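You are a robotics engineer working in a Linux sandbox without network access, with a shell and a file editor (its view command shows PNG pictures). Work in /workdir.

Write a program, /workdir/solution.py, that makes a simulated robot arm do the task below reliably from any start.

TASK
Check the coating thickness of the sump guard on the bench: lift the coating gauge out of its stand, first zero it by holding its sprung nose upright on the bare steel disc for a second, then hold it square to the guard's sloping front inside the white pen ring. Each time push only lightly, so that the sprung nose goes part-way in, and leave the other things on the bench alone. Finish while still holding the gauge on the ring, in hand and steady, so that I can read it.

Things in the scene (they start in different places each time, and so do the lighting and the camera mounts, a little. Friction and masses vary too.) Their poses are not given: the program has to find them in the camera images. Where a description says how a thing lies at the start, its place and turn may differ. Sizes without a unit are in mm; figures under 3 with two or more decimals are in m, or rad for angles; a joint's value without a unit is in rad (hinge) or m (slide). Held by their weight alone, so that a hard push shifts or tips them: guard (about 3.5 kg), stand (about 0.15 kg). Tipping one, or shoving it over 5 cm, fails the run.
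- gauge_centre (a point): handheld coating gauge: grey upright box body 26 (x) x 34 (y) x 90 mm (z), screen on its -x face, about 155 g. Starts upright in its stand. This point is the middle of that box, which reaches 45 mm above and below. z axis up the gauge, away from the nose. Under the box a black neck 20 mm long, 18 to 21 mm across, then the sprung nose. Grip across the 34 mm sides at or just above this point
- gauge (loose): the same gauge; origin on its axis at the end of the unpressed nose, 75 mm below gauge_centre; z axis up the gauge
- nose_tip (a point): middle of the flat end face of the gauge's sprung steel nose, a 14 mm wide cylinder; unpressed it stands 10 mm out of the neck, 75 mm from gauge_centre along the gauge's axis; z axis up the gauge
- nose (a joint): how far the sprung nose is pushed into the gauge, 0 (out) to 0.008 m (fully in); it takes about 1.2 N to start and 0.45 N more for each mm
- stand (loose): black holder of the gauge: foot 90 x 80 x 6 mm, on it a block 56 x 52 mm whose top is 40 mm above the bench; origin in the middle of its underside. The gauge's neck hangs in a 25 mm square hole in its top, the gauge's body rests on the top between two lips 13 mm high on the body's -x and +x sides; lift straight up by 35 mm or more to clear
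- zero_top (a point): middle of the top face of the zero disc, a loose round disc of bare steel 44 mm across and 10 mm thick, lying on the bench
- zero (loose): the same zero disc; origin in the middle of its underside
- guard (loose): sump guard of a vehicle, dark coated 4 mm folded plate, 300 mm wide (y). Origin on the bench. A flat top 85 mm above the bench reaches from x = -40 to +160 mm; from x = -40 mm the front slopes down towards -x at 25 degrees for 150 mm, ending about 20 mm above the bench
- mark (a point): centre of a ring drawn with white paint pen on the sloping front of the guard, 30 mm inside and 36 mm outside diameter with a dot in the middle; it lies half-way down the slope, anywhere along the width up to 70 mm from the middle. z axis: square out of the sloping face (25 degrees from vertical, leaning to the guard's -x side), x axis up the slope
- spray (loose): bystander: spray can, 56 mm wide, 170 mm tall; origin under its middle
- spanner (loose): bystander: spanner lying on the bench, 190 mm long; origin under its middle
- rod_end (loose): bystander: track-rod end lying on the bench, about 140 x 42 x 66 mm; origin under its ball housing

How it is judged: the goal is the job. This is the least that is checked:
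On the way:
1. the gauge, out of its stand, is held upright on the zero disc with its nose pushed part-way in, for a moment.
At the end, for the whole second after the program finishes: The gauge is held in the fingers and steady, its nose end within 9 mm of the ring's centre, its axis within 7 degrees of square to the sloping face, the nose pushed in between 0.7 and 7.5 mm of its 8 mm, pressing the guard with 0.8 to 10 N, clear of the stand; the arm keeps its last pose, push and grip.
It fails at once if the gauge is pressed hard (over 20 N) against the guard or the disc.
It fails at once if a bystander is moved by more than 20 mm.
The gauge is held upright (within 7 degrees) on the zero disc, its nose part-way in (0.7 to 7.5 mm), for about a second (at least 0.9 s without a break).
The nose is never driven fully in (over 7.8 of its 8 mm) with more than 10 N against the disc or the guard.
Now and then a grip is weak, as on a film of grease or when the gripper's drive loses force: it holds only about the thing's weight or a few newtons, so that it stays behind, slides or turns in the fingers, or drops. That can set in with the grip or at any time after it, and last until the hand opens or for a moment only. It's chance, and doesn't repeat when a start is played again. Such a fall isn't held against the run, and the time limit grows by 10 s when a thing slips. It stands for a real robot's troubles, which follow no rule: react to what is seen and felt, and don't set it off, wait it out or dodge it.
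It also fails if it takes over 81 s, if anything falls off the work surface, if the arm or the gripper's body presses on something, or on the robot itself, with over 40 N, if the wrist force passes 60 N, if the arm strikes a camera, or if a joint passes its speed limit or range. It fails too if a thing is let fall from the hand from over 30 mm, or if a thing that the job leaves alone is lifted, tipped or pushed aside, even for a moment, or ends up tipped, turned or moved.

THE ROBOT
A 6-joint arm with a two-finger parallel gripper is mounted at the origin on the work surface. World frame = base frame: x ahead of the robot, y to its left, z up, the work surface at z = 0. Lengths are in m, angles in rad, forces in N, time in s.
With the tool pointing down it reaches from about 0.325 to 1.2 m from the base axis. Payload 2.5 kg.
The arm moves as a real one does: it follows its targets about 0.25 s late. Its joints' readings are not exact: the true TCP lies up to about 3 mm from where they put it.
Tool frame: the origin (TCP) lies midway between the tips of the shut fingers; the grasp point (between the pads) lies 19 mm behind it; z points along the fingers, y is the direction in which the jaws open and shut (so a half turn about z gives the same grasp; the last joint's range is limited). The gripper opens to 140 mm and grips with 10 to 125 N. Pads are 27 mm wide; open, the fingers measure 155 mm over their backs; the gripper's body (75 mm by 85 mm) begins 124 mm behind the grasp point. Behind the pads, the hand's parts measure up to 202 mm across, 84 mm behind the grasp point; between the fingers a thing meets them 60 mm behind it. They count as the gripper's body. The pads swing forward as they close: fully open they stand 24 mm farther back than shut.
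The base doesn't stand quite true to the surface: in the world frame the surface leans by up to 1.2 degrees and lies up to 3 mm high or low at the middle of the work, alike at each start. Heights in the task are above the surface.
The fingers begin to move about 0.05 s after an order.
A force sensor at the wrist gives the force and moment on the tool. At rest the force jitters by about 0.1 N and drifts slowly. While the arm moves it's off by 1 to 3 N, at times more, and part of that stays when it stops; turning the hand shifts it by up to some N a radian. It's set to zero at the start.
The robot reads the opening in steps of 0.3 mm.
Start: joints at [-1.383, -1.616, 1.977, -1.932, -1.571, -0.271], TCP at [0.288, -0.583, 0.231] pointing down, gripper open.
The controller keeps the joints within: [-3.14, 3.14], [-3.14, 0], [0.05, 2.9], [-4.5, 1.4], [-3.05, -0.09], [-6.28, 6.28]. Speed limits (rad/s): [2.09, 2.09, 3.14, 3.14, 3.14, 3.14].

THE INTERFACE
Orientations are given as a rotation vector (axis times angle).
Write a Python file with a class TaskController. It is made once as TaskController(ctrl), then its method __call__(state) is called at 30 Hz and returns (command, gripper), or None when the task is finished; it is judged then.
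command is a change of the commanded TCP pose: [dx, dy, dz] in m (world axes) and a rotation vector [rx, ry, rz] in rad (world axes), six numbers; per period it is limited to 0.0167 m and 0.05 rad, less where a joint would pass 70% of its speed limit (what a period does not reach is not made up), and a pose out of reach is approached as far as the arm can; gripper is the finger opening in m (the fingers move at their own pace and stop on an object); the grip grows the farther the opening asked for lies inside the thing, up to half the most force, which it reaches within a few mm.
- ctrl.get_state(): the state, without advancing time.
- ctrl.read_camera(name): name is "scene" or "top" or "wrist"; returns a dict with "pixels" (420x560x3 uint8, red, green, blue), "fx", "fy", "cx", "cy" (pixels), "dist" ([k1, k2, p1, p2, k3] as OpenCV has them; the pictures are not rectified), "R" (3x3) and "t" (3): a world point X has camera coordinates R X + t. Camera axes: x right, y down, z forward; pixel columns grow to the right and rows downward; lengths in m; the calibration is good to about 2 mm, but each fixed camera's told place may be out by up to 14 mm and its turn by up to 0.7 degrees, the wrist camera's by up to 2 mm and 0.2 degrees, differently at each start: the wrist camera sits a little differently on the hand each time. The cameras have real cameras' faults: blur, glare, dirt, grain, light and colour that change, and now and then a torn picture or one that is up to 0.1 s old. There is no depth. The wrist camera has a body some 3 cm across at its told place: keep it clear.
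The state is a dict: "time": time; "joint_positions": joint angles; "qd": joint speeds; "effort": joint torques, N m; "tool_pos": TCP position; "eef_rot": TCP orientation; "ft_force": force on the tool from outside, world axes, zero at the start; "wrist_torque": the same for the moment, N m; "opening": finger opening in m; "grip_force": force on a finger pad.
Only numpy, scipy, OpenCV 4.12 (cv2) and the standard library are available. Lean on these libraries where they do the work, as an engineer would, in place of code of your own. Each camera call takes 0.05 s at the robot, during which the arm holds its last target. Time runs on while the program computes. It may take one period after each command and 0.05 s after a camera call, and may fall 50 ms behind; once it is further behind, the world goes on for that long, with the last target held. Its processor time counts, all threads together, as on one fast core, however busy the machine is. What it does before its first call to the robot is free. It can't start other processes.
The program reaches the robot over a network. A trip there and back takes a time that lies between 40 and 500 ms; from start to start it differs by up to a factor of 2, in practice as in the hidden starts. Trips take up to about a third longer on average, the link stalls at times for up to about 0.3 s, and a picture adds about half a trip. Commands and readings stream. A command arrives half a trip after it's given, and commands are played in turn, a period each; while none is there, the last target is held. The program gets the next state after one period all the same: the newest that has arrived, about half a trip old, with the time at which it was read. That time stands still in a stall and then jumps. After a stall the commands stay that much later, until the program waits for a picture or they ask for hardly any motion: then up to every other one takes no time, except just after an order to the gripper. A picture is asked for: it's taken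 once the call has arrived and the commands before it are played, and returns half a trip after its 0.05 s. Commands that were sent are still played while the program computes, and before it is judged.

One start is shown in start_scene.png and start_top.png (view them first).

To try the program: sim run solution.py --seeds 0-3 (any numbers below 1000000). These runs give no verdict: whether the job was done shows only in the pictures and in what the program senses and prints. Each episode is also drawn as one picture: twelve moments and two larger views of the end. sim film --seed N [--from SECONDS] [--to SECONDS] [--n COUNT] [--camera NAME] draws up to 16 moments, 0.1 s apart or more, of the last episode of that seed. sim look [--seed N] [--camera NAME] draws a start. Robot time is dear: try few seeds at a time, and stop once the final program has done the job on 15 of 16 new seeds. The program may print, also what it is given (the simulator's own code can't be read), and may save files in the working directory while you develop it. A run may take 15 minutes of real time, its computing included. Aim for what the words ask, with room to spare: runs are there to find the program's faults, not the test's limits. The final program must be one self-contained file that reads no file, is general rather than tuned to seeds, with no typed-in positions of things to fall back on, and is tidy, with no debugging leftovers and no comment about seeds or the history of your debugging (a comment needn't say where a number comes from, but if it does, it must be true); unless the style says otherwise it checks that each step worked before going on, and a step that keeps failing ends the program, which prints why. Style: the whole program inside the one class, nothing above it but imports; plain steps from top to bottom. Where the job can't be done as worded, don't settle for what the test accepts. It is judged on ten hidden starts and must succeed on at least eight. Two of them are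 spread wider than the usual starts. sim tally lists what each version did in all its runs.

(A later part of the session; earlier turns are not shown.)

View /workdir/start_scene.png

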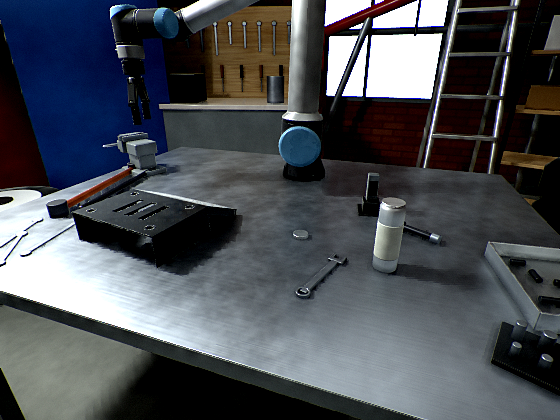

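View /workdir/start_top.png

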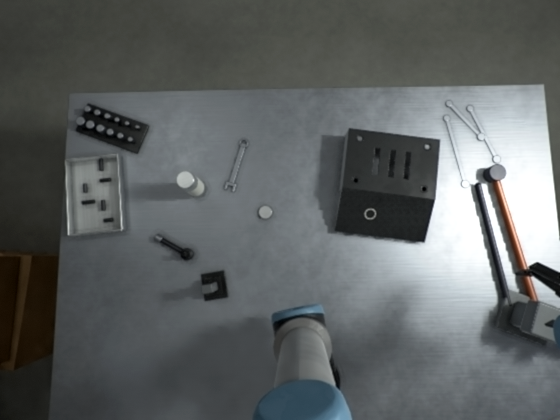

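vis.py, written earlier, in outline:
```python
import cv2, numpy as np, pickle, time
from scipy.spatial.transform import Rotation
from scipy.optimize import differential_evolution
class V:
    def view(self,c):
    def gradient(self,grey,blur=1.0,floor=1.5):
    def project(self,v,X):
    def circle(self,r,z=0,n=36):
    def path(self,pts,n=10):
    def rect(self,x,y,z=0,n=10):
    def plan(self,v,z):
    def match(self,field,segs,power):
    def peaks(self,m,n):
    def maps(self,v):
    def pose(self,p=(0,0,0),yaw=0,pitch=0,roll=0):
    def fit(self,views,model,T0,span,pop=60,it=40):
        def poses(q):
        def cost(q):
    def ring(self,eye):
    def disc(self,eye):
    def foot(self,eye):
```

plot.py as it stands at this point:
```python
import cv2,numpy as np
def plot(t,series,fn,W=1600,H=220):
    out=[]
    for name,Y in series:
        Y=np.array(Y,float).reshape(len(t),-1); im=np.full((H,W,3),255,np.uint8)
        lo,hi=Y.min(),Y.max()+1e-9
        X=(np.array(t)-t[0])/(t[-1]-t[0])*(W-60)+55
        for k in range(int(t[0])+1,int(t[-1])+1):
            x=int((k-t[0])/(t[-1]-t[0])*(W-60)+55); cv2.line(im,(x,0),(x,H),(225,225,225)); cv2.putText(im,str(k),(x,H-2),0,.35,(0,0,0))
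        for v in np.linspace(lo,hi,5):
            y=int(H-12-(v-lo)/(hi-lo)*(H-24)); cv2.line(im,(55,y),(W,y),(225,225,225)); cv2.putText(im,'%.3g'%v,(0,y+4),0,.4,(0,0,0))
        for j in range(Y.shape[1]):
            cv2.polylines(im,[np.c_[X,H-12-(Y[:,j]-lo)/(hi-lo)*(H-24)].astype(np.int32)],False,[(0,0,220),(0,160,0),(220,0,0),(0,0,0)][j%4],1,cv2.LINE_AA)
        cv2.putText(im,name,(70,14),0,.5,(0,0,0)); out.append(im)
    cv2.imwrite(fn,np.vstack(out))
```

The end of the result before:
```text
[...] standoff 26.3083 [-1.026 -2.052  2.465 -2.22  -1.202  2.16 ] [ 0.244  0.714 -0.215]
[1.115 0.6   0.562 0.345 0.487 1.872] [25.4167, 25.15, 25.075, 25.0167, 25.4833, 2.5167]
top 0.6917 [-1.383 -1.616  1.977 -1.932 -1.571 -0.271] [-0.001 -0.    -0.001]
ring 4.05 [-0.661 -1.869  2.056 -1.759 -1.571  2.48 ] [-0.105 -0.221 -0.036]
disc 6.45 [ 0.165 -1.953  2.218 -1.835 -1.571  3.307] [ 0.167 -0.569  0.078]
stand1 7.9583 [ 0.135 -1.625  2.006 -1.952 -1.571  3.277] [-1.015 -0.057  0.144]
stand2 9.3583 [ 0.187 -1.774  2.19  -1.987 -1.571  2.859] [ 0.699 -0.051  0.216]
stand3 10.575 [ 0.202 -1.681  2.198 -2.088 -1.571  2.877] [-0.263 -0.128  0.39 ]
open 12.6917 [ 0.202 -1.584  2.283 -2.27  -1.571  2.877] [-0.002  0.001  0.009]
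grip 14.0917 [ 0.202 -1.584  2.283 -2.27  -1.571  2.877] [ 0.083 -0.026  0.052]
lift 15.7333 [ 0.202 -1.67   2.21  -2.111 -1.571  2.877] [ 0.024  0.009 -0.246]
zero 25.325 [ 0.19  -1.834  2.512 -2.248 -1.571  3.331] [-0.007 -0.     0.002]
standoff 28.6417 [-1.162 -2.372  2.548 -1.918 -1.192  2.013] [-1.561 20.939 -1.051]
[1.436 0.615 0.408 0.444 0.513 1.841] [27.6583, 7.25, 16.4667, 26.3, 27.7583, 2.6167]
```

```bash
cd /workdir; cat > t6.py <<'E'
from vis import *
import itertools
s=V(); np.set_printoptions(precision=1,suppress=True)
Ry=Rotation.from_euler('y',-np.pi/2).as_matrix()
def gauge(eye):
    half=np.array([.0125,.0165,.0445]); parts=[]
    for ax in range(3):
        i,j=[a for a in range(3) if a!=ax]
        for si,sj in itertools.product((-1,1),repeat=2):
            if si*eye[i]>half[i] or sj*eye[j]>half[j]:
                e=np.zeros((2,3)); e[:,ax]=-.8*half[ax],.8*half[ax]; e[:,i]=si*half[i]; e[:,j]=sj*half[j]
                parts.append((s.path(e,8),False))
    if eye[0]<-.1*np.linalg.norm(eye):
        parts.append(((s.rect(.012,.0105,n=10)@Ry.T+[-.013,0,.024])[:,::-1],True))
        for y in(-.007,.007): parts.append((s.circle(.004,n=12)@Ry.T+[-.013,y,-.002],True))
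    return np.concatenate([p for p,_ in parts]),np.concatenate([np.full(len(p),g) for p,g in parts])
ims=[]
for k in range(3):
    P,L,G=pickle.load(open(f'd/s2_{k}.pkl','rb'))
    for tag,c,st,Tc in P:
        if tag=='standoff':
            R=Rotation.from_rotvec(st['eef_rot']).as_matrix()
            for l in (.34,.36,.38,.4): w=st['tool_pos']-l*R[:,2]; print(l,round(np.arctan2(w[1],w[0])-np.arcsin(.174/np.hypot(*w[:2]))-st['joint_positions'][0],4),end='; ')
        if tag in('open','grip','lift','zero','standoff','stand3'):
            v=s.view(c); T=np.eye(4); T[:3,3]=st['tool_pos']; T[:3,:3]=Rotation.from_rotvec(st['eef_rot']).as_matrix()
            N=T@s.pose([0,0,-.016],pitch=np.pi)
            A,sa=s.fit([v],gauge,N,[.003,.003,.005,0,.05,0]); t=time.time()
            B,sb=s.fit([v],gauge,A@s.pose([0,0,-.03]),[.02,0,.055,0,.45,0],300,50); t=time.time()-t
            f=lambda A:((np.linalg.inv(N)@A)[:3,3]*1000,(np.linalg.inv(N)@A@[0,0,-.075,1])[:1]*1000,round(np.degrees((np.linalg.inv(N)@A)[0,2]),1))
            print(k,tag,*f(A),'%.2f'%sa,'|',*f(B),'%.2f %.2f'%(sb,t))
            ims.append(s.draw(v,gauge,B,k=2)[290:680,340:620])
        if tag in('top','disc','stand1','stand2'):
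            f=s.plan(s.view(c),.17); print(tag,[['%.2f'%p[0] for p in s.peaks(s.match(f,s.circle(r,n=64),2),2)] for r in(.025,.026,.027,.028)])
cv2.imwrite('m.png',np.vstack([np.hstack(ims[i*6:i*6+6]) for i in range(3)]))
E
OMP_NUM_THREADS=1 python3 t6.py
```

View /workdir/m.png

```text
top [['0.87', '0.69'], ['0.84', '0.59'], ['0.68', '0.43'], ['0.53', '0.37']]
disc [['1.05', '0.40'], ['0.96', '0.39'], ['0.58', '0.37'], ['0.56', '0.37']]
stand1 [['0.43', '0.41'], ['0.45', '0.40'], ['0.47', '0.41'], ['0.54', '0.47']]
stand2 [['0.56', '0.45'], ['0.53', '0.45'], ['0.46', '0.41'], ['0.43', '0.39']]
0 stand3 [-0.7 -0.9  4.6] [-1.3] 0.5 0.25 | [-16.6  -0.9 -62.9] [-39.3] 17.4 0.50 0.13
0 open [-0.5  1.2  3.6] [0.5] -0.8 0.86 | [-0.8  1.2  2.3] [-3.] 1.7 0.86 0.14
0 grip [-0.3  0.4  1.2] [-2.5] 1.7 0.81 | [-0.4  0.4  1.2] [-2.5] 1.7 0.81 0.13
0 lift [-0.2  0.5  1.8] [0.3] -0.4 0.81 | [-0.2  0.5  1.8] [0.2] -0.3 0.81 0.13
0 zero [-0.6  0.3  1.9] [-2.6] 1.5 0.79 | [-0.5  0.3  1.9] [-2.4] 1.5 0.79 0.14
0.34 0.0225; 0.36 0.0005; 0.38 -0.0231; 0.4 -0.0483; 0 standoff [1.8 3.  4.9] [-0.2] 1.6 0.44 | [ 13.6   3.  -30.4] [8.1] 4.2 0.59 0.11
top [['0.86', '0.67'], ['0.85', '0.59'], ['0.67', '0.44'], ['0.48', '0.37']]
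disc [['0.89', '0.37'], ['0.80', '0.37'], ['0.61', '0.34'], ['0.58', '0.39']]
stand1 [['0.40', '0.40'], ['0.43', '0.38'], ['0.46', '0.41'], ['0.47', '0.39']]
stand2 [['0.49', '0.40'], ['0.46', '0.37'], ['0.42', '0.39'], ['0.36', '0.35']]
1 stand3 [ 1.1 -1.5  0. ] [-1.6] 2.0 0.25 | [  5.8  -1.5 -58. ] [0.3] 4.1 0.50 0.13
1 open [-0.8  1.   2.6] [-0.5] -0.3 0.91 | [-0.9  1.   2.7] [-0.5] -0.3 0.91 0.13
1 grip [-0.2 -0.   0.7] [-0.] -0.1 0.80 | [-0.2 -0.   0.7] [-0.1] -0.1 0.80 0.16
1 lift [-0.5  0.1  1.2] [0.] -0.4 0.80 | [-0.4  0.1  1. ] [0.] -0.4 0.80 0.13
1 zero [-1.2  0.1  2.2] [-2.2] 0.7 0.79 | [-1.2  0.1  2.3] [-2.] 0.6 0.79 0.12
0.34 0.0203; 0.36 0.0004; 0.38 -0.0202; 0.4 -0.0415; 1 standoff [-0.7  1.5  3.3] [-0.2] -0.4 0.75 | [-0.7  1.5  3.2] [-0.2] -0.4 0.75 0.12
top [['0.73', '0.51'], ['0.73', '0.49'], ['0.65', '0.41'], ['0.48', '0.37']]
disc [['0.46', '0.36'], ['0.41', '0.38'], ['0.39', '0.35'], ['0.42', '0.38']]
stand1 [['0.63', '0.44'], ['0.69', '0.44'], ['0.56', '0.50'], ['0.47', '0.46']]
stand2 [['0.52', '0.45'], ['0.49', '0.49'], ['0.43', '0.37'], ['0.40', '0.40']]
2 stand3 [-0.7 -1.4  4.9] [-3.9] 2.4 0.25 | [ -0.4  -1.4 -80.1] [-1.] 0.5 0.58 0.14
2 open [-1.3  0.4  2.5] [-1.4] 0.1 0.88 | [-1.3  0.4  2.5] [-1.6] 0.2 0.88 0.11
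2 grip [-0.3  0.3  0.4] [-0.5] 0.2 0.76 | [-0.3  0.3  0.3] [-0.7] 0.3 0.76 0.11
2 lift [2.7 2.2 3.3] [0.4] 1.8 0.31 | [ -2.8   2.2 -59. ] [-0.4] -1.9 0.68 0.13
2 zero [-0.5  0.7 -4.8] [3.2] -2.9 0.43 | [-0.2  0.7 -5.3] [4.2] -3.3 0.44 0.17
0.34 0.0307; 0.36 0.0006; 0.38 -0.0309; 0.4 -0.064; 2 standoff [ 1.   2.1 -4.9] [-2.] 2.3 0.23 | [  9.7   2.1 -44.3] [25.3] -11.9 0.29 0.11
```

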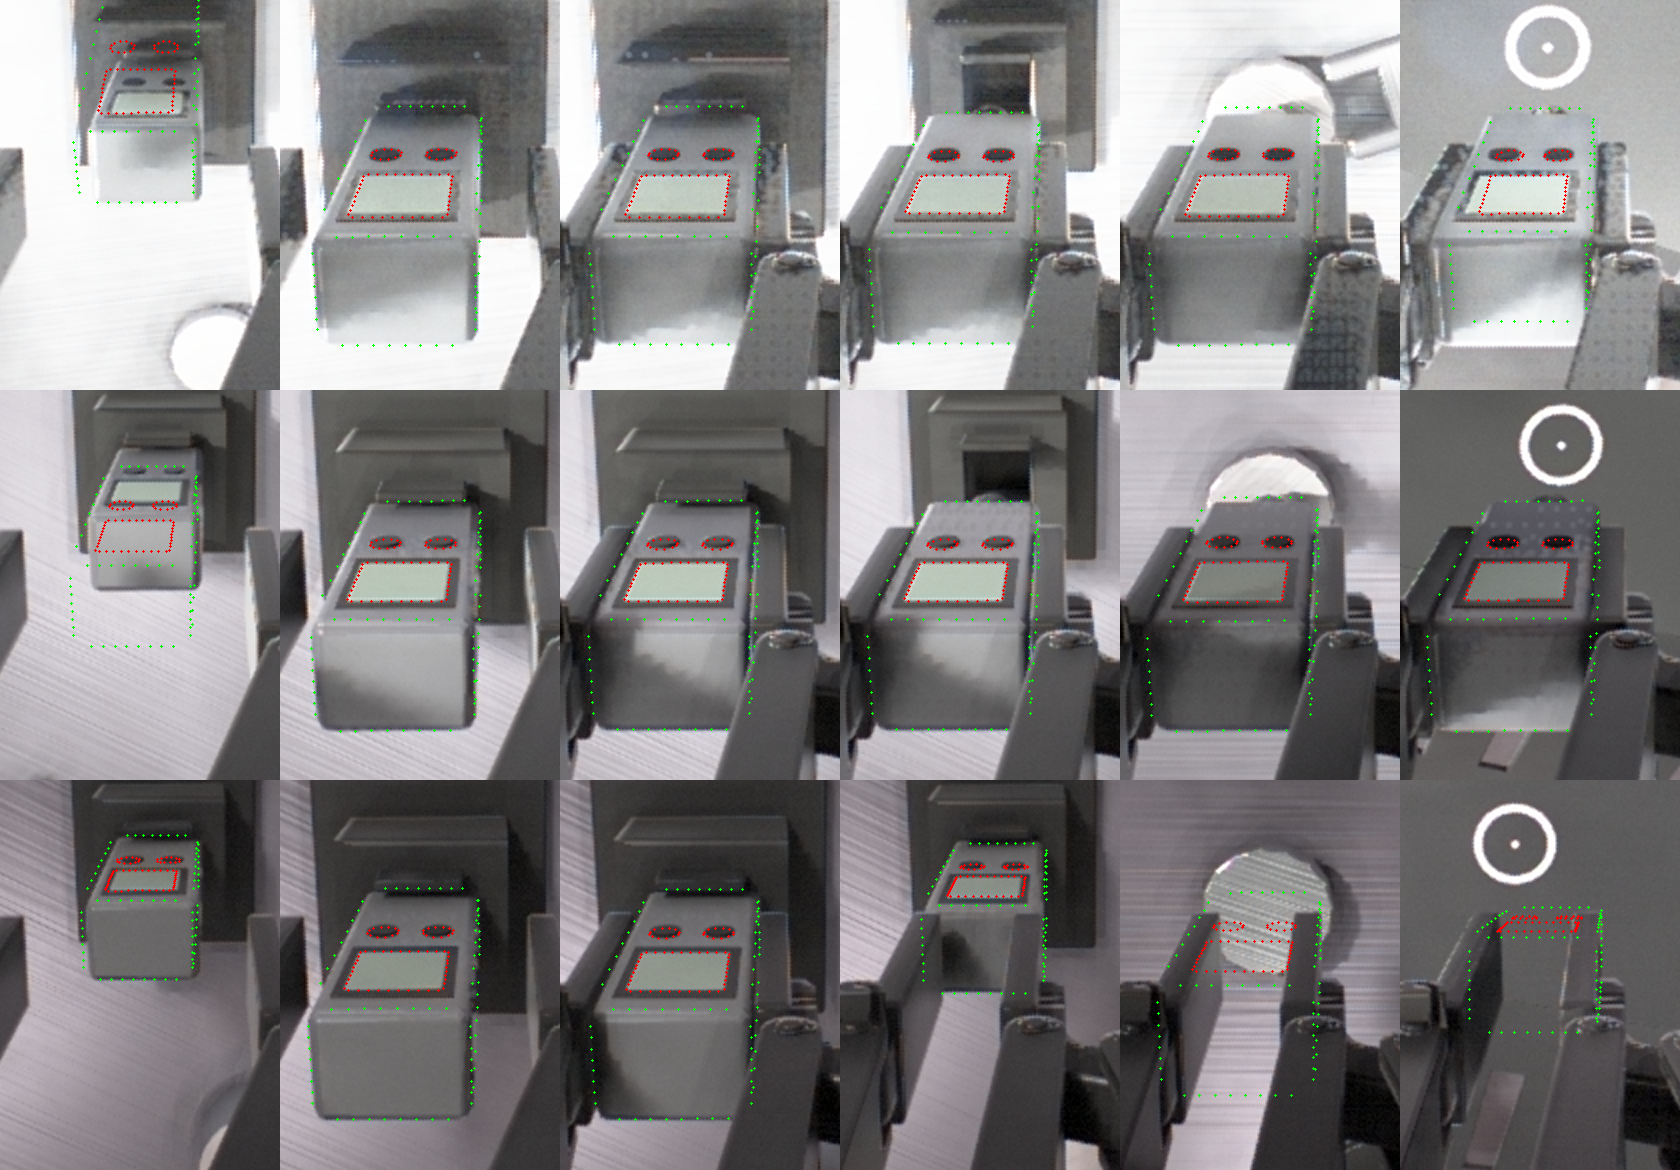

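```bash
cd /workdir; cat > solution.py <<'E'
import itertools

import cv2
import numpy as np
from scipy.optimize import differential_evolution
from scipy.spatial.transform import Rotation


class TaskController:
    """Picks up the coating gauge, zeroes it on the disc and holds it on the ring.

    Every step is a generator that yields one command per period. Poses are 4x4 matrices.
    `hold` is the pose of the gauge's centre in the tool frame, or None with the hand empty.
    """

    RATE = 30
    NOSE = 0.075                    # gauge centre to the end of the unpressed nose
    SPRING = 450.0                  # N/m
    PUSH = 2.8                      # N, with the nose a little under half-way in
    GAP = 0.011                     # where the slow approach starts
    SLOPE = np.radians(25)
    RING_Z = 0.085 - 0.075 * np.sin(SLOPE)
    CAN_Z = 0.17
    OPEN = 0.14
    WRIST, SHOULDER = 0.36, 0.174   # wrist centre behind the TCP, and beside the base axis
    AREA = np.array([[0.2, 0.95], [-0.6, 0.6]])     # part of the bench that is searched
    CELL = 0.0025                   # grid of the plan views

    class Retry(Exception):
        """A step did not work, but can be tried again."""

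    class GiveUp(Exception):
        """The job cannot go on."""

    def __init__(self, ctrl):
        cv2.setNumThreads(1)
        self.ctrl = ctrl
        self.state = ctrl.get_state()
        self.target = self.tool()
        self.jaw = self.OPEN
        self.hold = self.grasp = self.width = self.hold_score = None
        self.weak = False
        self.zeroed = False
        self.views = []
        self.steps = self.job()

    def __call__(self, state):
        self.state = state
        try:
            return next(self.steps, None)
        except (self.GiveUp, self.Retry) as reason:
            self.say(f"Stopped, job not done: {reason}")
            return None

    def say(self, text):
        print(f"{self.state['time']:5.1f} s  {text}")

    # ------------------------------------------------------------------ the job

    def job(self):
        yield from self.survey()
        gauge = yield from self.check_stand()
        for _ in range(7):
            try:
                if self.hold is None:
                    if gauge is None:
                        gauge = yield from self.find_lost_gauge()
                    seen, gauge = gauge, None
                    yield from self.pick_up(seen)
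                if self.weak or not self.zeroed:
                    yield from self.zero()
                yield from self.measure()
                return
            except self.Retry as reason:
                self.say(f"Trying again: {reason}")
        raise self.GiveUp("too many failed attempts")

    def survey(self):
        """Finds things roughly from the top camera, then closely with the wrist camera."""
        wrist = self.picture("wrist")
        self.mount = np.linalg.inv(self.tool()) @ wrist["pose"]
        self.views.append(self.picture("top"))

        self.ring = yield from self.locate("ring", self.ring_map, self.fit_ring, 0.30)
        self.stand = yield from self.locate("stand", self.stand_map, self.fit_stand, 0.22)
        self.stand_view = self.views[-1]
        self.disc = yield from self.locate("disc", self.disc_map, self.fit_disc, 0.24)

        evidence = np.max([self.can_map(view) for view in self.views], axis=0)
        self.cans = [xy for score, xy in self.peaks(evidence, 3) if score > 0.62]

    def locate(self, name, evidence_map, fit, height):
        """Looks down on the likeliest places in turn until the thing is confirmed at one."""
        tried = []
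        for _ in range(4):
            evidence = np.max([evidence_map(view) for view in self.views], axis=0)
            xy = self.peaks(evidence, 1, tried)[0][1]
            view = yield from self.look_down(xy, height)
            self.views.append(view)
            pose = fit(view, xy)
            if pose is not None:
                self.say(f"Found the {name} at {np.round(pose[:3, 3], 3)}")
                return pose
            tried.append(xy)
            self.views.append(self.picture("top"))
        raise self.GiveUp(f"the {name} is nowhere to be seen")

    def check_stand(self):
        """Looks at the gauge from its screen side, which also gives its height."""
        for turn in (0, 0, np.pi):
            gauge = self.stand @ self.pose([0, 0, 0.085], yaw=turn)
            view = yield from self.look_from(gauge @ self.pose([-0.03, 0, 0.115], pitch=np.pi))
            gauge, _ = self.fit([self.stand_view, view], self.gauge_edges, gauge,
                                [0.006, 0.006, 0.01, 0, 0, 0.08], size=100)
            if self.fit([view], self.screen_edges, gauge, [0.002, 0.002, 0, 0, 0, 0])[1] > 0.45:
                return gauge
        raise self.GiveUp("the gauge is not to be seen in its stand")

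    def pick_up(self, gauge):
        """Grips the gauge, tests the grip with a short lift and takes it up."""
        grasp = self.pose([0, 0, -0.016], pitch=np.pi)
        tool = gauge @ np.linalg.inv(grasp)
        self.jaw = 0.056
        yield from self.move(self.raised(tool, 0.08))
        yield from self.arrive(tool, speed=0.15)
        for _ in range(3):
            yield from self.grip(grasp, 0.034)
            yield from self.arrive(self.raised(tool, 0.014), speed=0.05)
            self.check_hold(self.picture("wrist"))
            if not self.weak:
                self.say("Holding the gauge")
                return
            self.say("The grip is weak: gripping again")
            yield from self.arrive(tool, speed=0.05)
            yield from self.release(0.056)
        raise self.Retry("the gauge does not come with the fingers")

    def zero(self):
        """Holds the nose part-way in on the disc. A weak grip is renewed there first."""
        spot, free = yield from self.approach(self.disc)
        yield from self.press(free)
        self.check_hold(self.picture("wrist"))
        if self.weak:
            yield from self.regrip()
            if self.zeroed:
                return
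            yield from self.arrive(self.tool_for(spot, self.GAP), speed=0.05)
            free = yield from self.mean_force()
            yield from self.press(free)
        yield from self.dwell(free, 1.3)
        off, lean = self.nose_error(spot)
        if off > 0.013 or lean > np.radians(5):
            raise self.Retry("the gauge did not stay upright on the disc")
        self.zeroed = True
        self.say("Zeroed on the disc")

    def measure(self):
        """Holds the nose part-way in on the ring and checks where it stands."""
        spot, free = yield from self.approach(self.ring, self.centre_ring)
        yield from self.press(free)
        view = self.picture("wrist")
        self.check_hold(view)
        off, lean = self.nose_error(self.centre_ring(view, spot))
        if off > 0.006 or lean > np.radians(5):
            raise self.Retry("the gauge is not square in the ring")
        force = yield from self.dwell(free, 0.5)
        self.say(f"On the ring: {off * 1000:.1f} mm off centre, pressing with {force:.1f} N")

    def approach(self, surface, refine=None):
        """Brings the nose to just over a surface.

        Returns the nose pose aimed for, and the force reading with the nose free.
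        """
        spot = self.best_spin(surface)
        yield from self.carry(self.raised(self.tool_for(spot, self.GAP), 0.045))
        self.check_hold(self.picture("wrist"))
        free = yield from self.mean_force()

        yield from self.arrive(self.tool_for(spot, self.GAP), speed=0.1)
        view = self.picture("wrist")
        if self.check_hold(view):
            # The nose may have slid onto the surface, so the earlier reading stands.
            return spot, free
        if refine:
            spot = refine(view, spot)
            yield from self.arrive(self.tool_for(spot, self.GAP), speed=0.02)
        free = yield from self.mean_force()
        return spot, free

    def press(self, free):
        """Pushes along the gauge's axis until the spring's force shows the nose part-way in."""
        axis = (self.target @ self.hold)[:3, 2]
        limit = self.target[:3, 3] @ axis - self.GAP - 0.018
        force = (self.state["ft_force"] - free) @ axis
        for _ in range(4):
            if force < 0.8:
                yield from self.touch(axis, free, limit)
                depth = 0.003 + (self.target[:3, 3] - self.state["tool_pos"]) @ axis
            else:
                depth = np.clip((self.PUSH - force) / self.SPRING, -0.003, 0.003)
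            yield from self.arrive(self.shifted(self.target, -depth * axis), speed=0.01)
            force = ((yield from self.mean_force()) - free) @ axis
            if abs(force - self.PUSH) < 0.55:
                return

    def touch(self, axis, free, limit):
        """Creeps against `axis` until the nose meets something."""
        recent = [0.0] * 3
        while np.mean(recent[-3:]) < 0.8:
            if self.target[:3, 3] @ axis < limit:
                raise self.Retry("the nose met nothing")
            lead = (self.state["tool_pos"] - self.target[:3, 3]) @ axis
            step = 0.006 / self.RATE if lead < 0.004 else 0.0
            yield from self.tick(self.shifted(self.target, -step * axis))
            recent.append((self.state["ft_force"] - free) @ axis)

    def dwell(self, free, seconds):
        """Keeps still and checks that the push stays in the spring's range."""
        axis = (self.target @ self.hold)[:3, 2]
        end = self.state["time"] + seconds
        while True:
            force = ((yield from self.mean_force()) - free) @ axis
            if not 1.8 < force < 4.1:
                raise self.Retry(f"the nose presses with {force:.1f} N")
            if self.state["time"] >= end:
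                return force

    # ------------------------------------------------------------------ the grip

    def grip(self, grasp, width):
        """Closes on the gauge, which should then sit at `grasp` in the hand."""
        for _ in range(3):
            self.jaw = width - 0.014
            yield from self.wait(0.45)
            view = self.picture("wrist")
            yield from self.wait(0.1)
            if self.state["grip_force"] > 30 and abs(self.state["opening"] - width) < 0.004:
                self.hold, self.hold_score = self.fit_in_hand(view, grasp, [0.002, 0.003, 0, 0, 0, 0])
                self.grasp, self.width, self.weak = grasp, width, False
                return
            self.say("No firm grip: opening again")
            yield from self.release(width + 0.016)
        raise self.Retry("the fingers get no firm grip")

    def release(self, opening):
        self.hold = None
        self.jaw = opening
        yield from self.wait(0.4)

    def regrip(self):
        """Stands the gauge on its nose between the open fingers and grips it afresh."""
        self.say("Renewing the grip on the disc")
        yield from self.arrive(self.raised(self.target, 0.002), speed=0.01)
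        gauge = self.target @ self.hold
        yield from self.release(self.width + 0.012)
        yield from self.arrive(gauge @ np.linalg.inv(self.grasp), speed=0.1)
        yield from self.grip(self.grasp, self.width)

    def check_hold(self, view):
        """Tells whether the gauge has moved in the fingers, and if so updates `hold`."""
        near, score = self.fit_in_hand(view, self.hold, [0.001, 0.001, 0.002, 0, 0.015, 0])
        if score > 0.88 * self.hold_score:
            return False
        middle = self.hold @ self.pose([0, 0, -0.015])
        far, far_score = self.fit_in_hand(view, middle, [0.02, 0, 0.045, 0, 0.5, 0], size=400)
        shift = np.linalg.inv(self.hold) @ far @ [0, 0, -self.NOSE, 1] - [0, 0, -self.NOSE, 1]
        if far_score < 1.1 * score or np.linalg.norm(shift) < 0.003:
            return False
        self.say(f"The gauge has slipped by {np.linalg.norm(shift) * 1000:.0f} mm")
        self.hold, self.hold_score, self.weak = far, far_score, True
        return True

    def fit_in_hand(self, view, guess, span, size=60):
        """Fits the gauge in the tool frame, where the wrist camera does not move."""
        view = dict(view, P=view["K"] @ np.linalg.inv(self.mount)[:3], pose=self.mount)
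        return self.fit([view], self.gauge_edges, guess, span, size)

    def nose_error(self, spot):
        """The nose's distance from the axis of `spot`, and the gauge's lean from that axis."""
        nose = np.linalg.inv(spot) @ self.tool() @ self.hold @ self.pose([0, 0, -self.NOSE])
        return np.hypot(*nose[:2, 3]), np.arccos(min(nose[2, 2], 1.0))

    def find_lost_gauge(self):
        raise self.GiveUp("lost")

    # ------------------------------------------------------------------ planning

    def tool_for(self, spot, gap):
        """The tool pose that puts the nose `gap` above `spot`, along its z axis."""
        return spot @ self.pose([0, 0, self.NOSE + gap]) @ np.linalg.inv(self.hold)

    def best_spin(self, surface):
        """Turns a surface's frame about its normal so that the hand has room there.

        On a slope this puts the camera and the screen on the upper side.
        """
        def cost(spot):
            tool = self.tool_for(spot, 0)
            turn = Rotation.from_matrix(tool[:3, :3] @ self.target[:3, :3].T).magnitude()
            cramped = max(0.0, 0.03 - self.clearance(tool))
            return 10 * cramped - (tool @ self.mount)[2, 3] + 0.3 * tool[2, 2] + 0.005 * turn

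        spins = np.radians(np.arange(0, 360, 10))
        return min((surface @ self.pose(yaw=spin) for spin in spins), key=cost)

    def clearance(self, tool):
        """Room between the hand, taken as balls, and the can, the guard and the inner reach."""
        balls = [[0, 0, -0.17, 0.055], [0, 0, -0.26, 0.06], [0, 0, -0.35, 0.07],
                 [*self.mount[:3, 3], 0.03]]
        for side in (-1, 1):
            balls += [[0, side * 0.026, -0.015, 0.014], [0, side * 0.034, -0.055, 0.02],
                      [0, side * 0.052, -0.1, 0.03]]
        if self.hold is not None:
            balls.append([*self.hold[:3, 3], 0.03])
        balls = np.array(balls)
        centres = balls[:, :3] @ tool[:3, :3].T + tool[:3, 3]

        x, y, z = ((centres - self.guard[:3, 3]) @ self.guard[:3, :3]).T
        top = 0.085 + np.minimum(x + 0.04, 0) * np.tan(self.SLOPE)
        outside = np.maximum([abs(x + 0.008) - 0.168, abs(y) - 0.15, z - top], 0)
        gaps = [np.linalg.norm(outside, axis=0)]
        for can in self.cans:
            aside = np.linalg.norm(centres[:, :2] - can, axis=1) - 0.028
            gaps.append(np.linalg.norm(np.maximum([aside, centres[:, 2] - self.CAN_Z], 0), axis=0))
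        return min((gaps - balls[:, 3]).min(), np.hypot(*self.wrist(tool)[:2]) - 0.21)

    def wrist(self, tool):
        return tool[:3, 3] - self.WRIST * tool[:3, 2]

    def base_angle(self, tool):
        x, y, _ = self.wrist(tool)
        return np.arctan2(y, x) - np.arcsin(min(self.SHOULDER / np.hypot(x, y), 1.0))

    def path(self, start, goal, shares):
        """Poses along a straight line, turning the way round that the last joint allows."""
        turn = Rotation.from_matrix(goal[:3, :3] @ start[:3, :3].T)
        quat = turn.as_quat(canonical=True)
        yaw = 2 * np.arctan2(quat[2], quat[3])
        tilt = (Rotation.from_euler("z", -yaw) * turn).as_rotvec()
        joints = self.state["joint_positions"]
        so_far = Rotation.from_matrix(start[:3, :3] @ self.tool()[:3, :3].T).as_rotvec()[2]
        last = joints[5] + self.base_angle(goal) - joints[0] - so_far - yaw
        if abs(last) > 5.3:
            yaw += 2 * np.pi * np.sign(last)
        turns = Rotation.from_rotvec(np.outer(shares, [0, 0, yaw])) * Rotation.from_rotvec(np.outer(shares, tilt))
        poses = np.tile(np.eye(4), (len(shares), 1, 1))
        poses[:, :3, :3] = turns.as_matrix() @ start[:3, :3]
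        poses[:, :3, 3] = start[:3, 3] + np.outer(shares, goal[:3, 3] - start[:3, 3])
        return poses

    # ------------------------------------------------------------------ motion

    def tool(self):
        pose = self.pose(self.state["tool_pos"])
        pose[:3, :3] = Rotation.from_rotvec(self.state["eef_rot"]).as_matrix()
        return pose

    def tick(self, target):
        """Sends one command and watches the grip."""
        turn = Rotation.from_matrix(target[:3, :3] @ self.target[:3, :3].T).as_rotvec()
        command = np.r_[target[:3, 3] - self.target[:3, 3], turn]
        self.target = target
        yield command, self.jaw
        if self.hold is not None:
            if self.state["opening"] < self.width - 0.006:
                self.hold = None
                raise self.Retry("the gauge has left the fingers")
            if self.state["grip_force"] < 20:
                self.weak = True

    def wait(self, seconds):
        for _ in range(round(seconds * self.RATE)):
            yield from self.tick(self.target)

    def mean_force(self):
        readings = []
        for _ in range(7):
            yield from self.tick(self.target)
            readings.append(self.state["ft_force"])
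        return np.mean(readings, axis=0)

    def move(self, goal, speed=0.45):
        """Sends a smooth move that keeps within the tool's and the joints' speed limits."""
        def shares(count):
            return (1 - np.cos(np.linspace(0, np.pi, count + 1))) / 2

        poses = self.path(self.target, goal, shares(20))
        steps = np.linalg.norm(np.diff(poses[:, :3, 3], axis=0), axis=1)
        turns = Rotation.from_matrix(poses[1:, :3, :3] @ poses[:-1, :3, :3].transpose(0, 2, 1)).as_rotvec()
        base = np.diff([self.base_angle(pose) for pose in poses])
        slowest = max(steps.max() / speed, np.linalg.norm(turns, axis=1).max() / 1.4,
                      abs(base).max() / 1.2, abs(base - turns[:, 2]).max() / 1.9)
        seconds = max(20 * slowest, np.sqrt(2.5 * steps.sum()))
        for pose in self.path(self.target, goal, shares(int(seconds * self.RATE) + 1))[1:]:
            yield from self.tick(pose)

    def arrive(self, goal, speed=0.45, within=0.0004):
        """Moves, and waits until the arm is there."""
        for _ in range(2):
            yield from self.move(goal, speed)
            patience = self.state["time"] + 1.2
            while self.state["time"] < patience or abs(self.state["qd"]).max() > 0.02:
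                error = np.linalg.inv(goal) @ self.tool()
                turn = Rotation.from_matrix(error[:3, :3]).magnitude()
                if max(np.linalg.norm(error[:3, 3]), 0.2 * turn) < within:
                    return
                yield from self.tick(self.target)
            self.target = self.tool()
        raise self.Retry("the arm does not reach its target")

    def carry(self, goal):
        """Takes the gauge up, over and down to `goal`, as low as the things on the bench allow."""
        def nose(tool):
            return (tool @ self.hold @ [0, 0, -self.NOSE, 1])[:3]

        if np.linalg.norm((nose(goal) - nose(self.target))[:2]) > 0.03:
            for height in (0.11, self.CAN_Z + 0.035):
                ends = [self.raised(tool, max(0, height - nose(tool)[2])) for tool in (self.target, goal)]
                way = self.path(*ends, np.linspace(0, 1, 15))
                if self.cans and min(self.clearance(tool) for tool in way) > 0.025:
                    break
            yield from self.move(ends[0], speed=0.25)
            yield from self.move(ends[1])
        yield from self.arrive(goal, speed=0.25, within=0.003)

    def look_from(self, tool):
        yield from self.arrive(tool, within=0.006)
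        return self.picture("wrist")

    def look_down(self, xy, height):
        """Takes a wrist picture with `xy` in the part that the fingers leave free."""
        return (yield from self.look_from(self.pose([xy[0] + 0.06, xy[1] - 0.02, height], pitch=np.pi)))

    # ------------------------------------------------------------------ finding things

    def ring_map(self, view):
        return self.match(self.plan(view, self.RING_Z), self.band(0.013, 0.02), signed=True)

    def stand_map(self, view):
        plan = self.plan(view, 0.01)
        square = self.rectangle(0.043, 0.043, 30)
        return np.max([self.match(plan, square @ self.pose(yaw=yaw)[:3, :3], signed=True)
                       for yaw in np.radians(np.arange(0, 90, 10))], axis=0)

    def disc_map(self, view):
        """Round outlines of the disc's size, except dark ones and the ring."""
        plan = self.plan(view, 0.01)
        bright = cv2.blur(plan["grey"], (11, 11)) / (cv2.blur(plan["grey"], (31, 31)) + 1)
        evidence = self.match(plan, self.circle(0.022, 64), signed=False) * np.minimum(bright / 0.9, 1)
        return cv2.circle(evidence, self.cell(self.ring[:2, 3]), round(0.07 / self.CELL), 0, -1)

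    def can_map(self, view):
        return self.match(self.plan(view, self.CAN_Z), self.circle(0.025, 64), signed=False)

    def fit_ring(self, view, xy):
        """The ring's pose, or None. Its turn comes from the outline of the guard."""
        ring, score = self.fit([view], self.ring_edges, self.pose([*xy, self.RING_Z], pitch=-self.SLOPE),
                               [0.045, 0.045, 0, 0, 0, 0], size=300)
        ring = self.pose([*self.on_level(view, ring[:3, 3], self.RING_Z), self.RING_Z])
        front, guard_score = self.fit([view], self.guard_edges, ring, [0.004, 0.075, 0.004, 0, 0, 1.3], size=400)
        if score < 0.55 or guard_score < 0.4:
            return None
        self.guard = front @ self.pose([0.04 + 0.075 * np.cos(self.SLOPE), 0, -self.RING_Z])
        return ring @ self.pose(yaw=np.arctan2(front[1, 0], front[0, 0]), pitch=-self.SLOPE)

    def centre_ring(self, view, spot):
        """Corrects the ring's place from the part of it that shows beside the gauge."""
        side = (np.linalg.inv(spot) @ view["pose"])[:2, 3]
        segments = self.band(0.0146, 0.0184)
        segments = segments[segments[:, 0, :2] @ side > 0.004 * np.linalg.norm(side)]
        better, score = self.fit([view], lambda eye: [(segments, True)], spot, [0.009, 0.009, 0, 0, 0, 0], size=100)
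        return better if score > 0.55 else spot

    def fit_stand(self, view, xy):
        """The stand's pose, or None. The gauge's top tells its length from its width."""
        stand, score = self.fit([view], self.foot_edges, self.pose([*xy, 0]), [0.04, 0.04, 0, 0, 0, 1.0], size=200)
        fits = [self.fit([view], self.loaded_stand_edges, stand @ self.pose(yaw=yaw), [0.006, 0.006, 0, 0, 0, 0.08])
                for yaw in (0, -np.sign(stand[1, 0]) * np.pi / 2)]
        stand, score = max(fits, key=lambda fit: fit[1])
        return stand if score > 0.5 else None

    def fit_disc(self, view, xy):
        """The pose of the disc's top, or None."""
        evidence = self.disc_map(view)
        near = cv2.circle(np.zeros_like(evidence), self.cell(xy), round(0.05 / self.CELL), 1, -1)
        score, xy = self.peaks(evidence * near, 1)[0]
        return self.pose([*xy, 0.01]) if score > 0.62 else None

    # ------------------------------------------------------------------ edge models
    # A model is a list of (segments, signed) as seen from `eye`, in the thing's own frame.
    # Signed segments have the darker side on their left; the others may have it on either.

    def ring_edges(self, eye):
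        return [(self.band(0.0146, 0.0184), True)]

    def guard_edges(self, eye):
        """The sloping front and the sides of the top, about the middle of the front."""
        front = self.rectangle(0.075, 0.15, 24) @ self.pose(pitch=-self.SLOPE)[:3, :3].T
        fold = 0.075 * np.array([np.cos(self.SLOPE), 0, np.sin(self.SLOPE)])
        sides = [self.line(fold + [0, y, 0], fold + [0.1, y, 0], 8) for y in (-0.15, 0.15)]
        return [(segments, False) for segments in [front, *sides]]

    def foot_edges(self, eye):
        return [(self.rectangle(0.045, 0.04, 16) + [0, 0, 0.005], True)]

    def loaded_stand_edges(self, eye):
        return self.foot_edges(eye) + [(self.rectangle(0.013, 0.017, 8)[:, ::-1] + [0, 0, 0.128], True)]

    def screen_edges(self, eye):
        """The screen and the two buttons, placed as measured in wrist pictures."""
        onto_face = self.pose(pitch=-np.pi / 2)[:3, :3].T
        screen = self.rectangle(0.012, 0.0105, 10)[:, ::-1] @ onto_face + [-0.013, 0, 0.024]
        buttons = [self.circle(0.004, 12) @ onto_face + [-0.013, y, -0.002] for y in (-0.007, 0.007)]
        return [(segments, True) for segments in [screen, *buttons]]

    def gauge_edges(self, eye):
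        """The rounded edges of the body that face the eye, and the screen if it does."""
        rounding = 0.003
        half = np.array([0.013, 0.017, 0.045])
        parts = self.screen_edges(eye) if eye[0] < -0.1 * np.linalg.norm(eye) else []
        for along in np.eye(3):
            across = along == 0
            for signs in itertools.product((-1, 1), repeat=2):
                corner = signs * (half[across] - rounding)
                ray = eye[across] - corner
                facing = signs * ray > rounding
                if facing.any():
                    outward = np.array(signs) * (1 if facing.all() else abs(ray[::-1]))
                    middle = np.zeros(3)
                    middle[across] = corner + rounding * outward / np.linalg.norm(outward)
                    parts.append((self.line(middle - 0.8 * half * along, middle + 0.8 * half * along, 8), False))
        return parts

    # ------------------------------------------------------------------ pictures

    def picture(self, name):
        shot = self.ctrl.read_camera(name)
        K = np.array([[shot["fx"], 0, shot["cx"]], [0, shot["fy"], shot["cy"]], [0, 0, 1]])
        grey = cv2.undistort(shot["pixels"], K, np.asarray(shot["dist"])).astype(np.float32).mean(axis=2)
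        to_camera = np.vstack([np.c_[shot["R"], shot["t"]], [0, 0, 0, 1]])
        return {"K": K, "P": K @ to_camera[:3], "pose": np.linalg.inv(to_camera),
                "grey": grey, "gradient": self.gradient(grey, 1.0), "plans": {}}

    @staticmethod
    def gradient(grey, blur):
        """The brightness gradient, scaled so that faint and strong edges count much alike."""
        smooth = cv2.GaussianBlur(grey, (0, 0), blur)
        slope = np.dstack([cv2.Sobel(smooth, -1, 1, 0), cv2.Sobel(smooth, -1, 0, 1)]) / 8
        energy = cv2.GaussianBlur(slope[..., 0] ** 2 + slope[..., 1] ** 2, (0, 0), 2.5 * blur)
        return slope / np.sqrt(2 * energy + 1.5 ** 2)[..., None]

    def plan(self, view, z):
        """The picture laid onto the level plane at height z."""
        if z not in view["plans"]:
            (x, _), (y, _) = self.AREA
            warp = view["P"] @ [[self.CELL, 0, x], [0, self.CELL, y], [0, 0, z], [0, 0, 1]]
            grey = cv2.warpPerspective(view["grey"], warp, self.cell(self.AREA[:, 1]),
                                       flags=cv2.INTER_LINEAR | cv2.WARP_INVERSE_MAP, borderMode=cv2.BORDER_REPLICATE)
            slope = self.gradient(grey, 0.7)
            view["plans"][z] = {"grey": grey, "gradient": slope[..., 0] + 1j * slope[..., 1]}
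        return view["plans"][z]

    def match(self, plan, segments, signed):
        """How well a flat outline follows the plan's edges, for every place on the plan."""
        power = 1 if signed else 2      # squaring a complex gradient drops its sign
        cells = np.round(segments.mean(axis=1)[:, :2] / self.CELL).astype(int)
        along = (segments[:, 1, :2] - segments[:, 0, :2]) @ [1, 1j]
        half = abs(cells).max()
        kernel = np.zeros((2 * half + 1, 2 * half + 1), np.complex64)
        np.add.at(kernel, (cells[:, 1] + half, cells[:, 0] + half), (-1j * along / abs(along)) ** power / len(along))
        field = plan["gradient"] ** power
        return cv2.filter2D(field.real, -1, kernel.real) + cv2.filter2D(field.imag, -1, kernel.imag)

    def peaks(self, evidence, count, avoid=()):
        """The best (score, xy) of a map, apart from each other and from the places to avoid."""
        evidence, found = evidence.copy(), []
        for _ in range(count):
            for xy in [*avoid, *(xy for _, xy in found)]:
                cv2.circle(evidence, self.cell(xy), round(0.045 / self.CELL), 0, -1)
            _, score, _, cell = cv2.minMaxLoc(evidence)
            found.append((score, self.AREA[:, 0] + self.CELL * np.array(cell)))
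        return found

    def cell(self, xy):
        return tuple(round(value) for value in (xy - self.AREA[:, 0]) / self.CELL)

    def fit(self, views, model, guess, span, size=60):
        """The pose near `guess` at which a model lies best on the pictures' edges, and its score.

        `span` bounds the shift (first three) and the turn (last three), in the thing's frame.
        """
        span = np.array(span, float)
        free = span > 0
        seen = []
        for view in views:
            parts = model((np.linalg.inv(guess) @ view["pose"])[:3, 3])
            points = np.concatenate([segments for segments, _ in parts]).reshape(-1, 3)
            signed = np.concatenate([[flag] * len(segments) for segments, flag in parts])
            seen.append((view, np.c_[points, np.ones(len(points))].T.astype(np.float32), signed))

        def poses(values):
            change = np.zeros((values.shape[1], 6))
            change[:, free] = values.T
            local = np.tile(np.eye(4), (len(change), 1, 1))
            local[:, :3, :3] = Rotation.from_rotvec(change[:, 3:]).as_matrix()
            local[:, :3, 3:] = local[:, :3, :3] @ change[:, :3, None]
            return guess @ local

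        def cost(values):
            trials, total = poses(values), 0
            for view, points, signed in seen:
                image = (view["P"] @ trials).astype(np.float32) @ points
                u, v = image[:, 0] / image[:, 2], image[:, 1] / image[:, 2]
                du, dv = u[:, 1::2] - u[:, ::2], v[:, 1::2] - v[:, ::2]
                slope = cv2.remap(view["gradient"], u[:, ::2] + du / 2, v[:, ::2] + dv / 2, cv2.INTER_LINEAR)
                edge = (slope[..., 1] * du - slope[..., 0] * dv) / (np.hypot(du, dv) + 1e-6)
                total = total + np.where(signed, edge, abs(edge)).mean(axis=1)
            return -total / len(seen)

        rng = np.random.default_rng(0)
        best = differential_evolution(
            cost, np.c_[-span[free], span[free]], init=rng.uniform(-1, 1, (size, free.sum())) * span[free],
            maxiter=45, tol=0.003, rng=rng, polish=False, vectorized=True, updating="deferred")
        return poses(best.x[:, None])[0], -best.fun

    # ------------------------------------------------------------------ geometry

    @staticmethod
    def pose(position=(0, 0, 0), yaw=0.0, pitch=0.0, roll=0.0):
        pose = np.eye(4)
        pose[:3, :3] = Rotation.from_euler("ZYX", [yaw, pitch, roll]).as_matrix()
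        pose[:3, 3] = position
        return pose

    @staticmethod
    def shifted(pose, by):
        pose = pose.copy()
        pose[:3, 3] += by
        return pose

    def raised(self, pose, by):
        return self.shifted(pose, [0, 0, by])

    @staticmethod
    def on_level(view, point, z):
        """Where the camera's ray through a point meets the height z."""
        eye = view["pose"][:3, 3]
        return (eye + (point - eye) * (z - eye[2]) / (point[2] - eye[2]))[:2]

    @staticmethod
    def line(start, end, count):
        points = np.linspace(start, end, count + 1)
        return np.stack([points[:-1], points[1:]], axis=1)

    def rectangle(self, x, y, count):
        corners = [[x, y, 0], [-x, y, 0], [-x, -y, 0], [x, -y, 0], [x, y, 0]]
        return np.concatenate([self.line(a, b, count) for a, b in zip(corners, corners[1:])])

    def circle(self, radius, count):
        angles = self.line(0, 2 * np.pi, count)
        return radius * np.stack([np.cos(angles), np.sin(angles), 0 * angles], axis=2)

    def band(self, inner, outer):
        """Both edges of a bright ring."""
        return np.concatenate([self.circle(inner, 48), self.circle(outer, 48)[:, ::-1]])
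E
cat > devtail.py <<'E'

import pickle, os, time, sys
Base = TaskController
class Rec:
    def __init__(s,c): s.c=c; s.pics=[]
    def get_state(s): return s.c.get_state()
    def read_camera(s,n):
        p=s.c.read_camera(n); s.pics.append((n,p,s.c.get_state())); return p
class TaskController(Base):
    def __init__(s,ctrl):
        s.log=[]; s.fits=[]; s.inject={}; np.set_printoptions(precision=3,suppress=True); super().__init__(Rec(ctrl))
    def fit(s,views,model,guess,span,size=60):
        T,sc=super().fit(views,model,guess,span,size)
        s.fits.append((len(s.ctrl.pics)-1,model.__name__,views[-1]['P'],T,sc,model((np.linalg.inv(T)@views[-1]['pose'])[:3,3]),(np.linalg.inv(guess)@T)))
        return T,sc
    def __call__(s,st):
        try: out=super().__call__(st)
        except Exception:
            import traceback; print(traceback.format_exc()); out=None
        s.log.append((dict(st),s.target.copy(),s.jaw))
        if out is None:
            k=0
            while os.path.exists(f'd/r{k}.pkl'): k+=1
            pickle.dump((s.ctrl.pics,s.log,s.fits,{a:getattr(s,a,None) for a in('mount','ring','disc','stand','guard','cans','hold')}),open(f'd/r{k}.pkl','wb'))
            print('log',k,'cans',getattr(s,'cans',None),' '.join(f'{f[0]}:{f[1][:4]}={f[4]:.2f}' for f in s.fits))
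        return out
E
cat > show.py <<'E'
import sys,pickle,cv2,numpy as np
from plot import plot
k=sys.argv[1]; P,L,F,X=pickle.load(open(f'd/r{k}.pkl','rb')); ims=[]
sel=[int(a) for a in sys.argv[2:]] or range(2,len(P))
for i in sel:
    n,c,st=P[i]; im=c['pixels'][...,::-1].copy(); last={}
    for f in F:
        if f[0]==i: last[f[1]]=f
    for j,f in enumerate(last.values()):
        for segs,sg in f[5]:
            h=np.c_[segs.mean(1),np.ones(len(segs))]@(f[2]@f[3]).T
            for p in (h[:,:2]/h[:,2:]).round().astype(int): cv2.circle(im,tuple(p),0,(0,0,255) if sg else (0,255,0),-1)
        cv2.putText(im,f'{f[1]} {f[4]:.2f}',(5,35+15*j),0,.45,(0,200,255))
    cv2.putText(im,f"{i} t={st['time']:.1f}",(5,15),0,.5,(0,200,255)); ims.append(im)
while len(ims)%3: ims.append(ims[0]*0)
cv2.imwrite('m.png',np.vstack([np.hstack(ims[i:i+3]) for i in range(0,len(ims),3)]))
t=[l[0]['time'] for l in L]
plot(t,[('F',[l[0]['ft_force'] for l in L]),('z',[[l[0]['tool_pos'][2],l[1][2,3]] for l in L]),('open',[[min(l[0]['opening'],.06),min(l[2],.06)] for l in L]),('grip',[l[0]['grip_force'] for l in L])],'m2.png',H=200)
E
cat solution.py devtail.py > dev.py; sim run dev.py --seeds 30; python3 show.py 0
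```

View /workdir/m.png

```text
seed 30: ran (17.36 s, 0.87 s of it while the program computed)
  peaks (forces smoothed over 0.04 s; joint_speed as a share of its limit): {'wrist_N': 1.81, 'joint_speed': 0.59}
  printed:
      3.5 s  Found the ring at [ 0.426 -0.052  0.053]
      5.6 s  Found the stand at [0.413 0.138 0.   ]
     15.2 s  Stopped, job not done: the disc is nowhere to be seen
    log 0 cans None 2:ring=1.01 2:guar=0.98 3:foot=0.95 3:load=0.91 3:load=0.54
seed 30 drawn, picture: /workdir/pics/film_8_30.png
1 run
```

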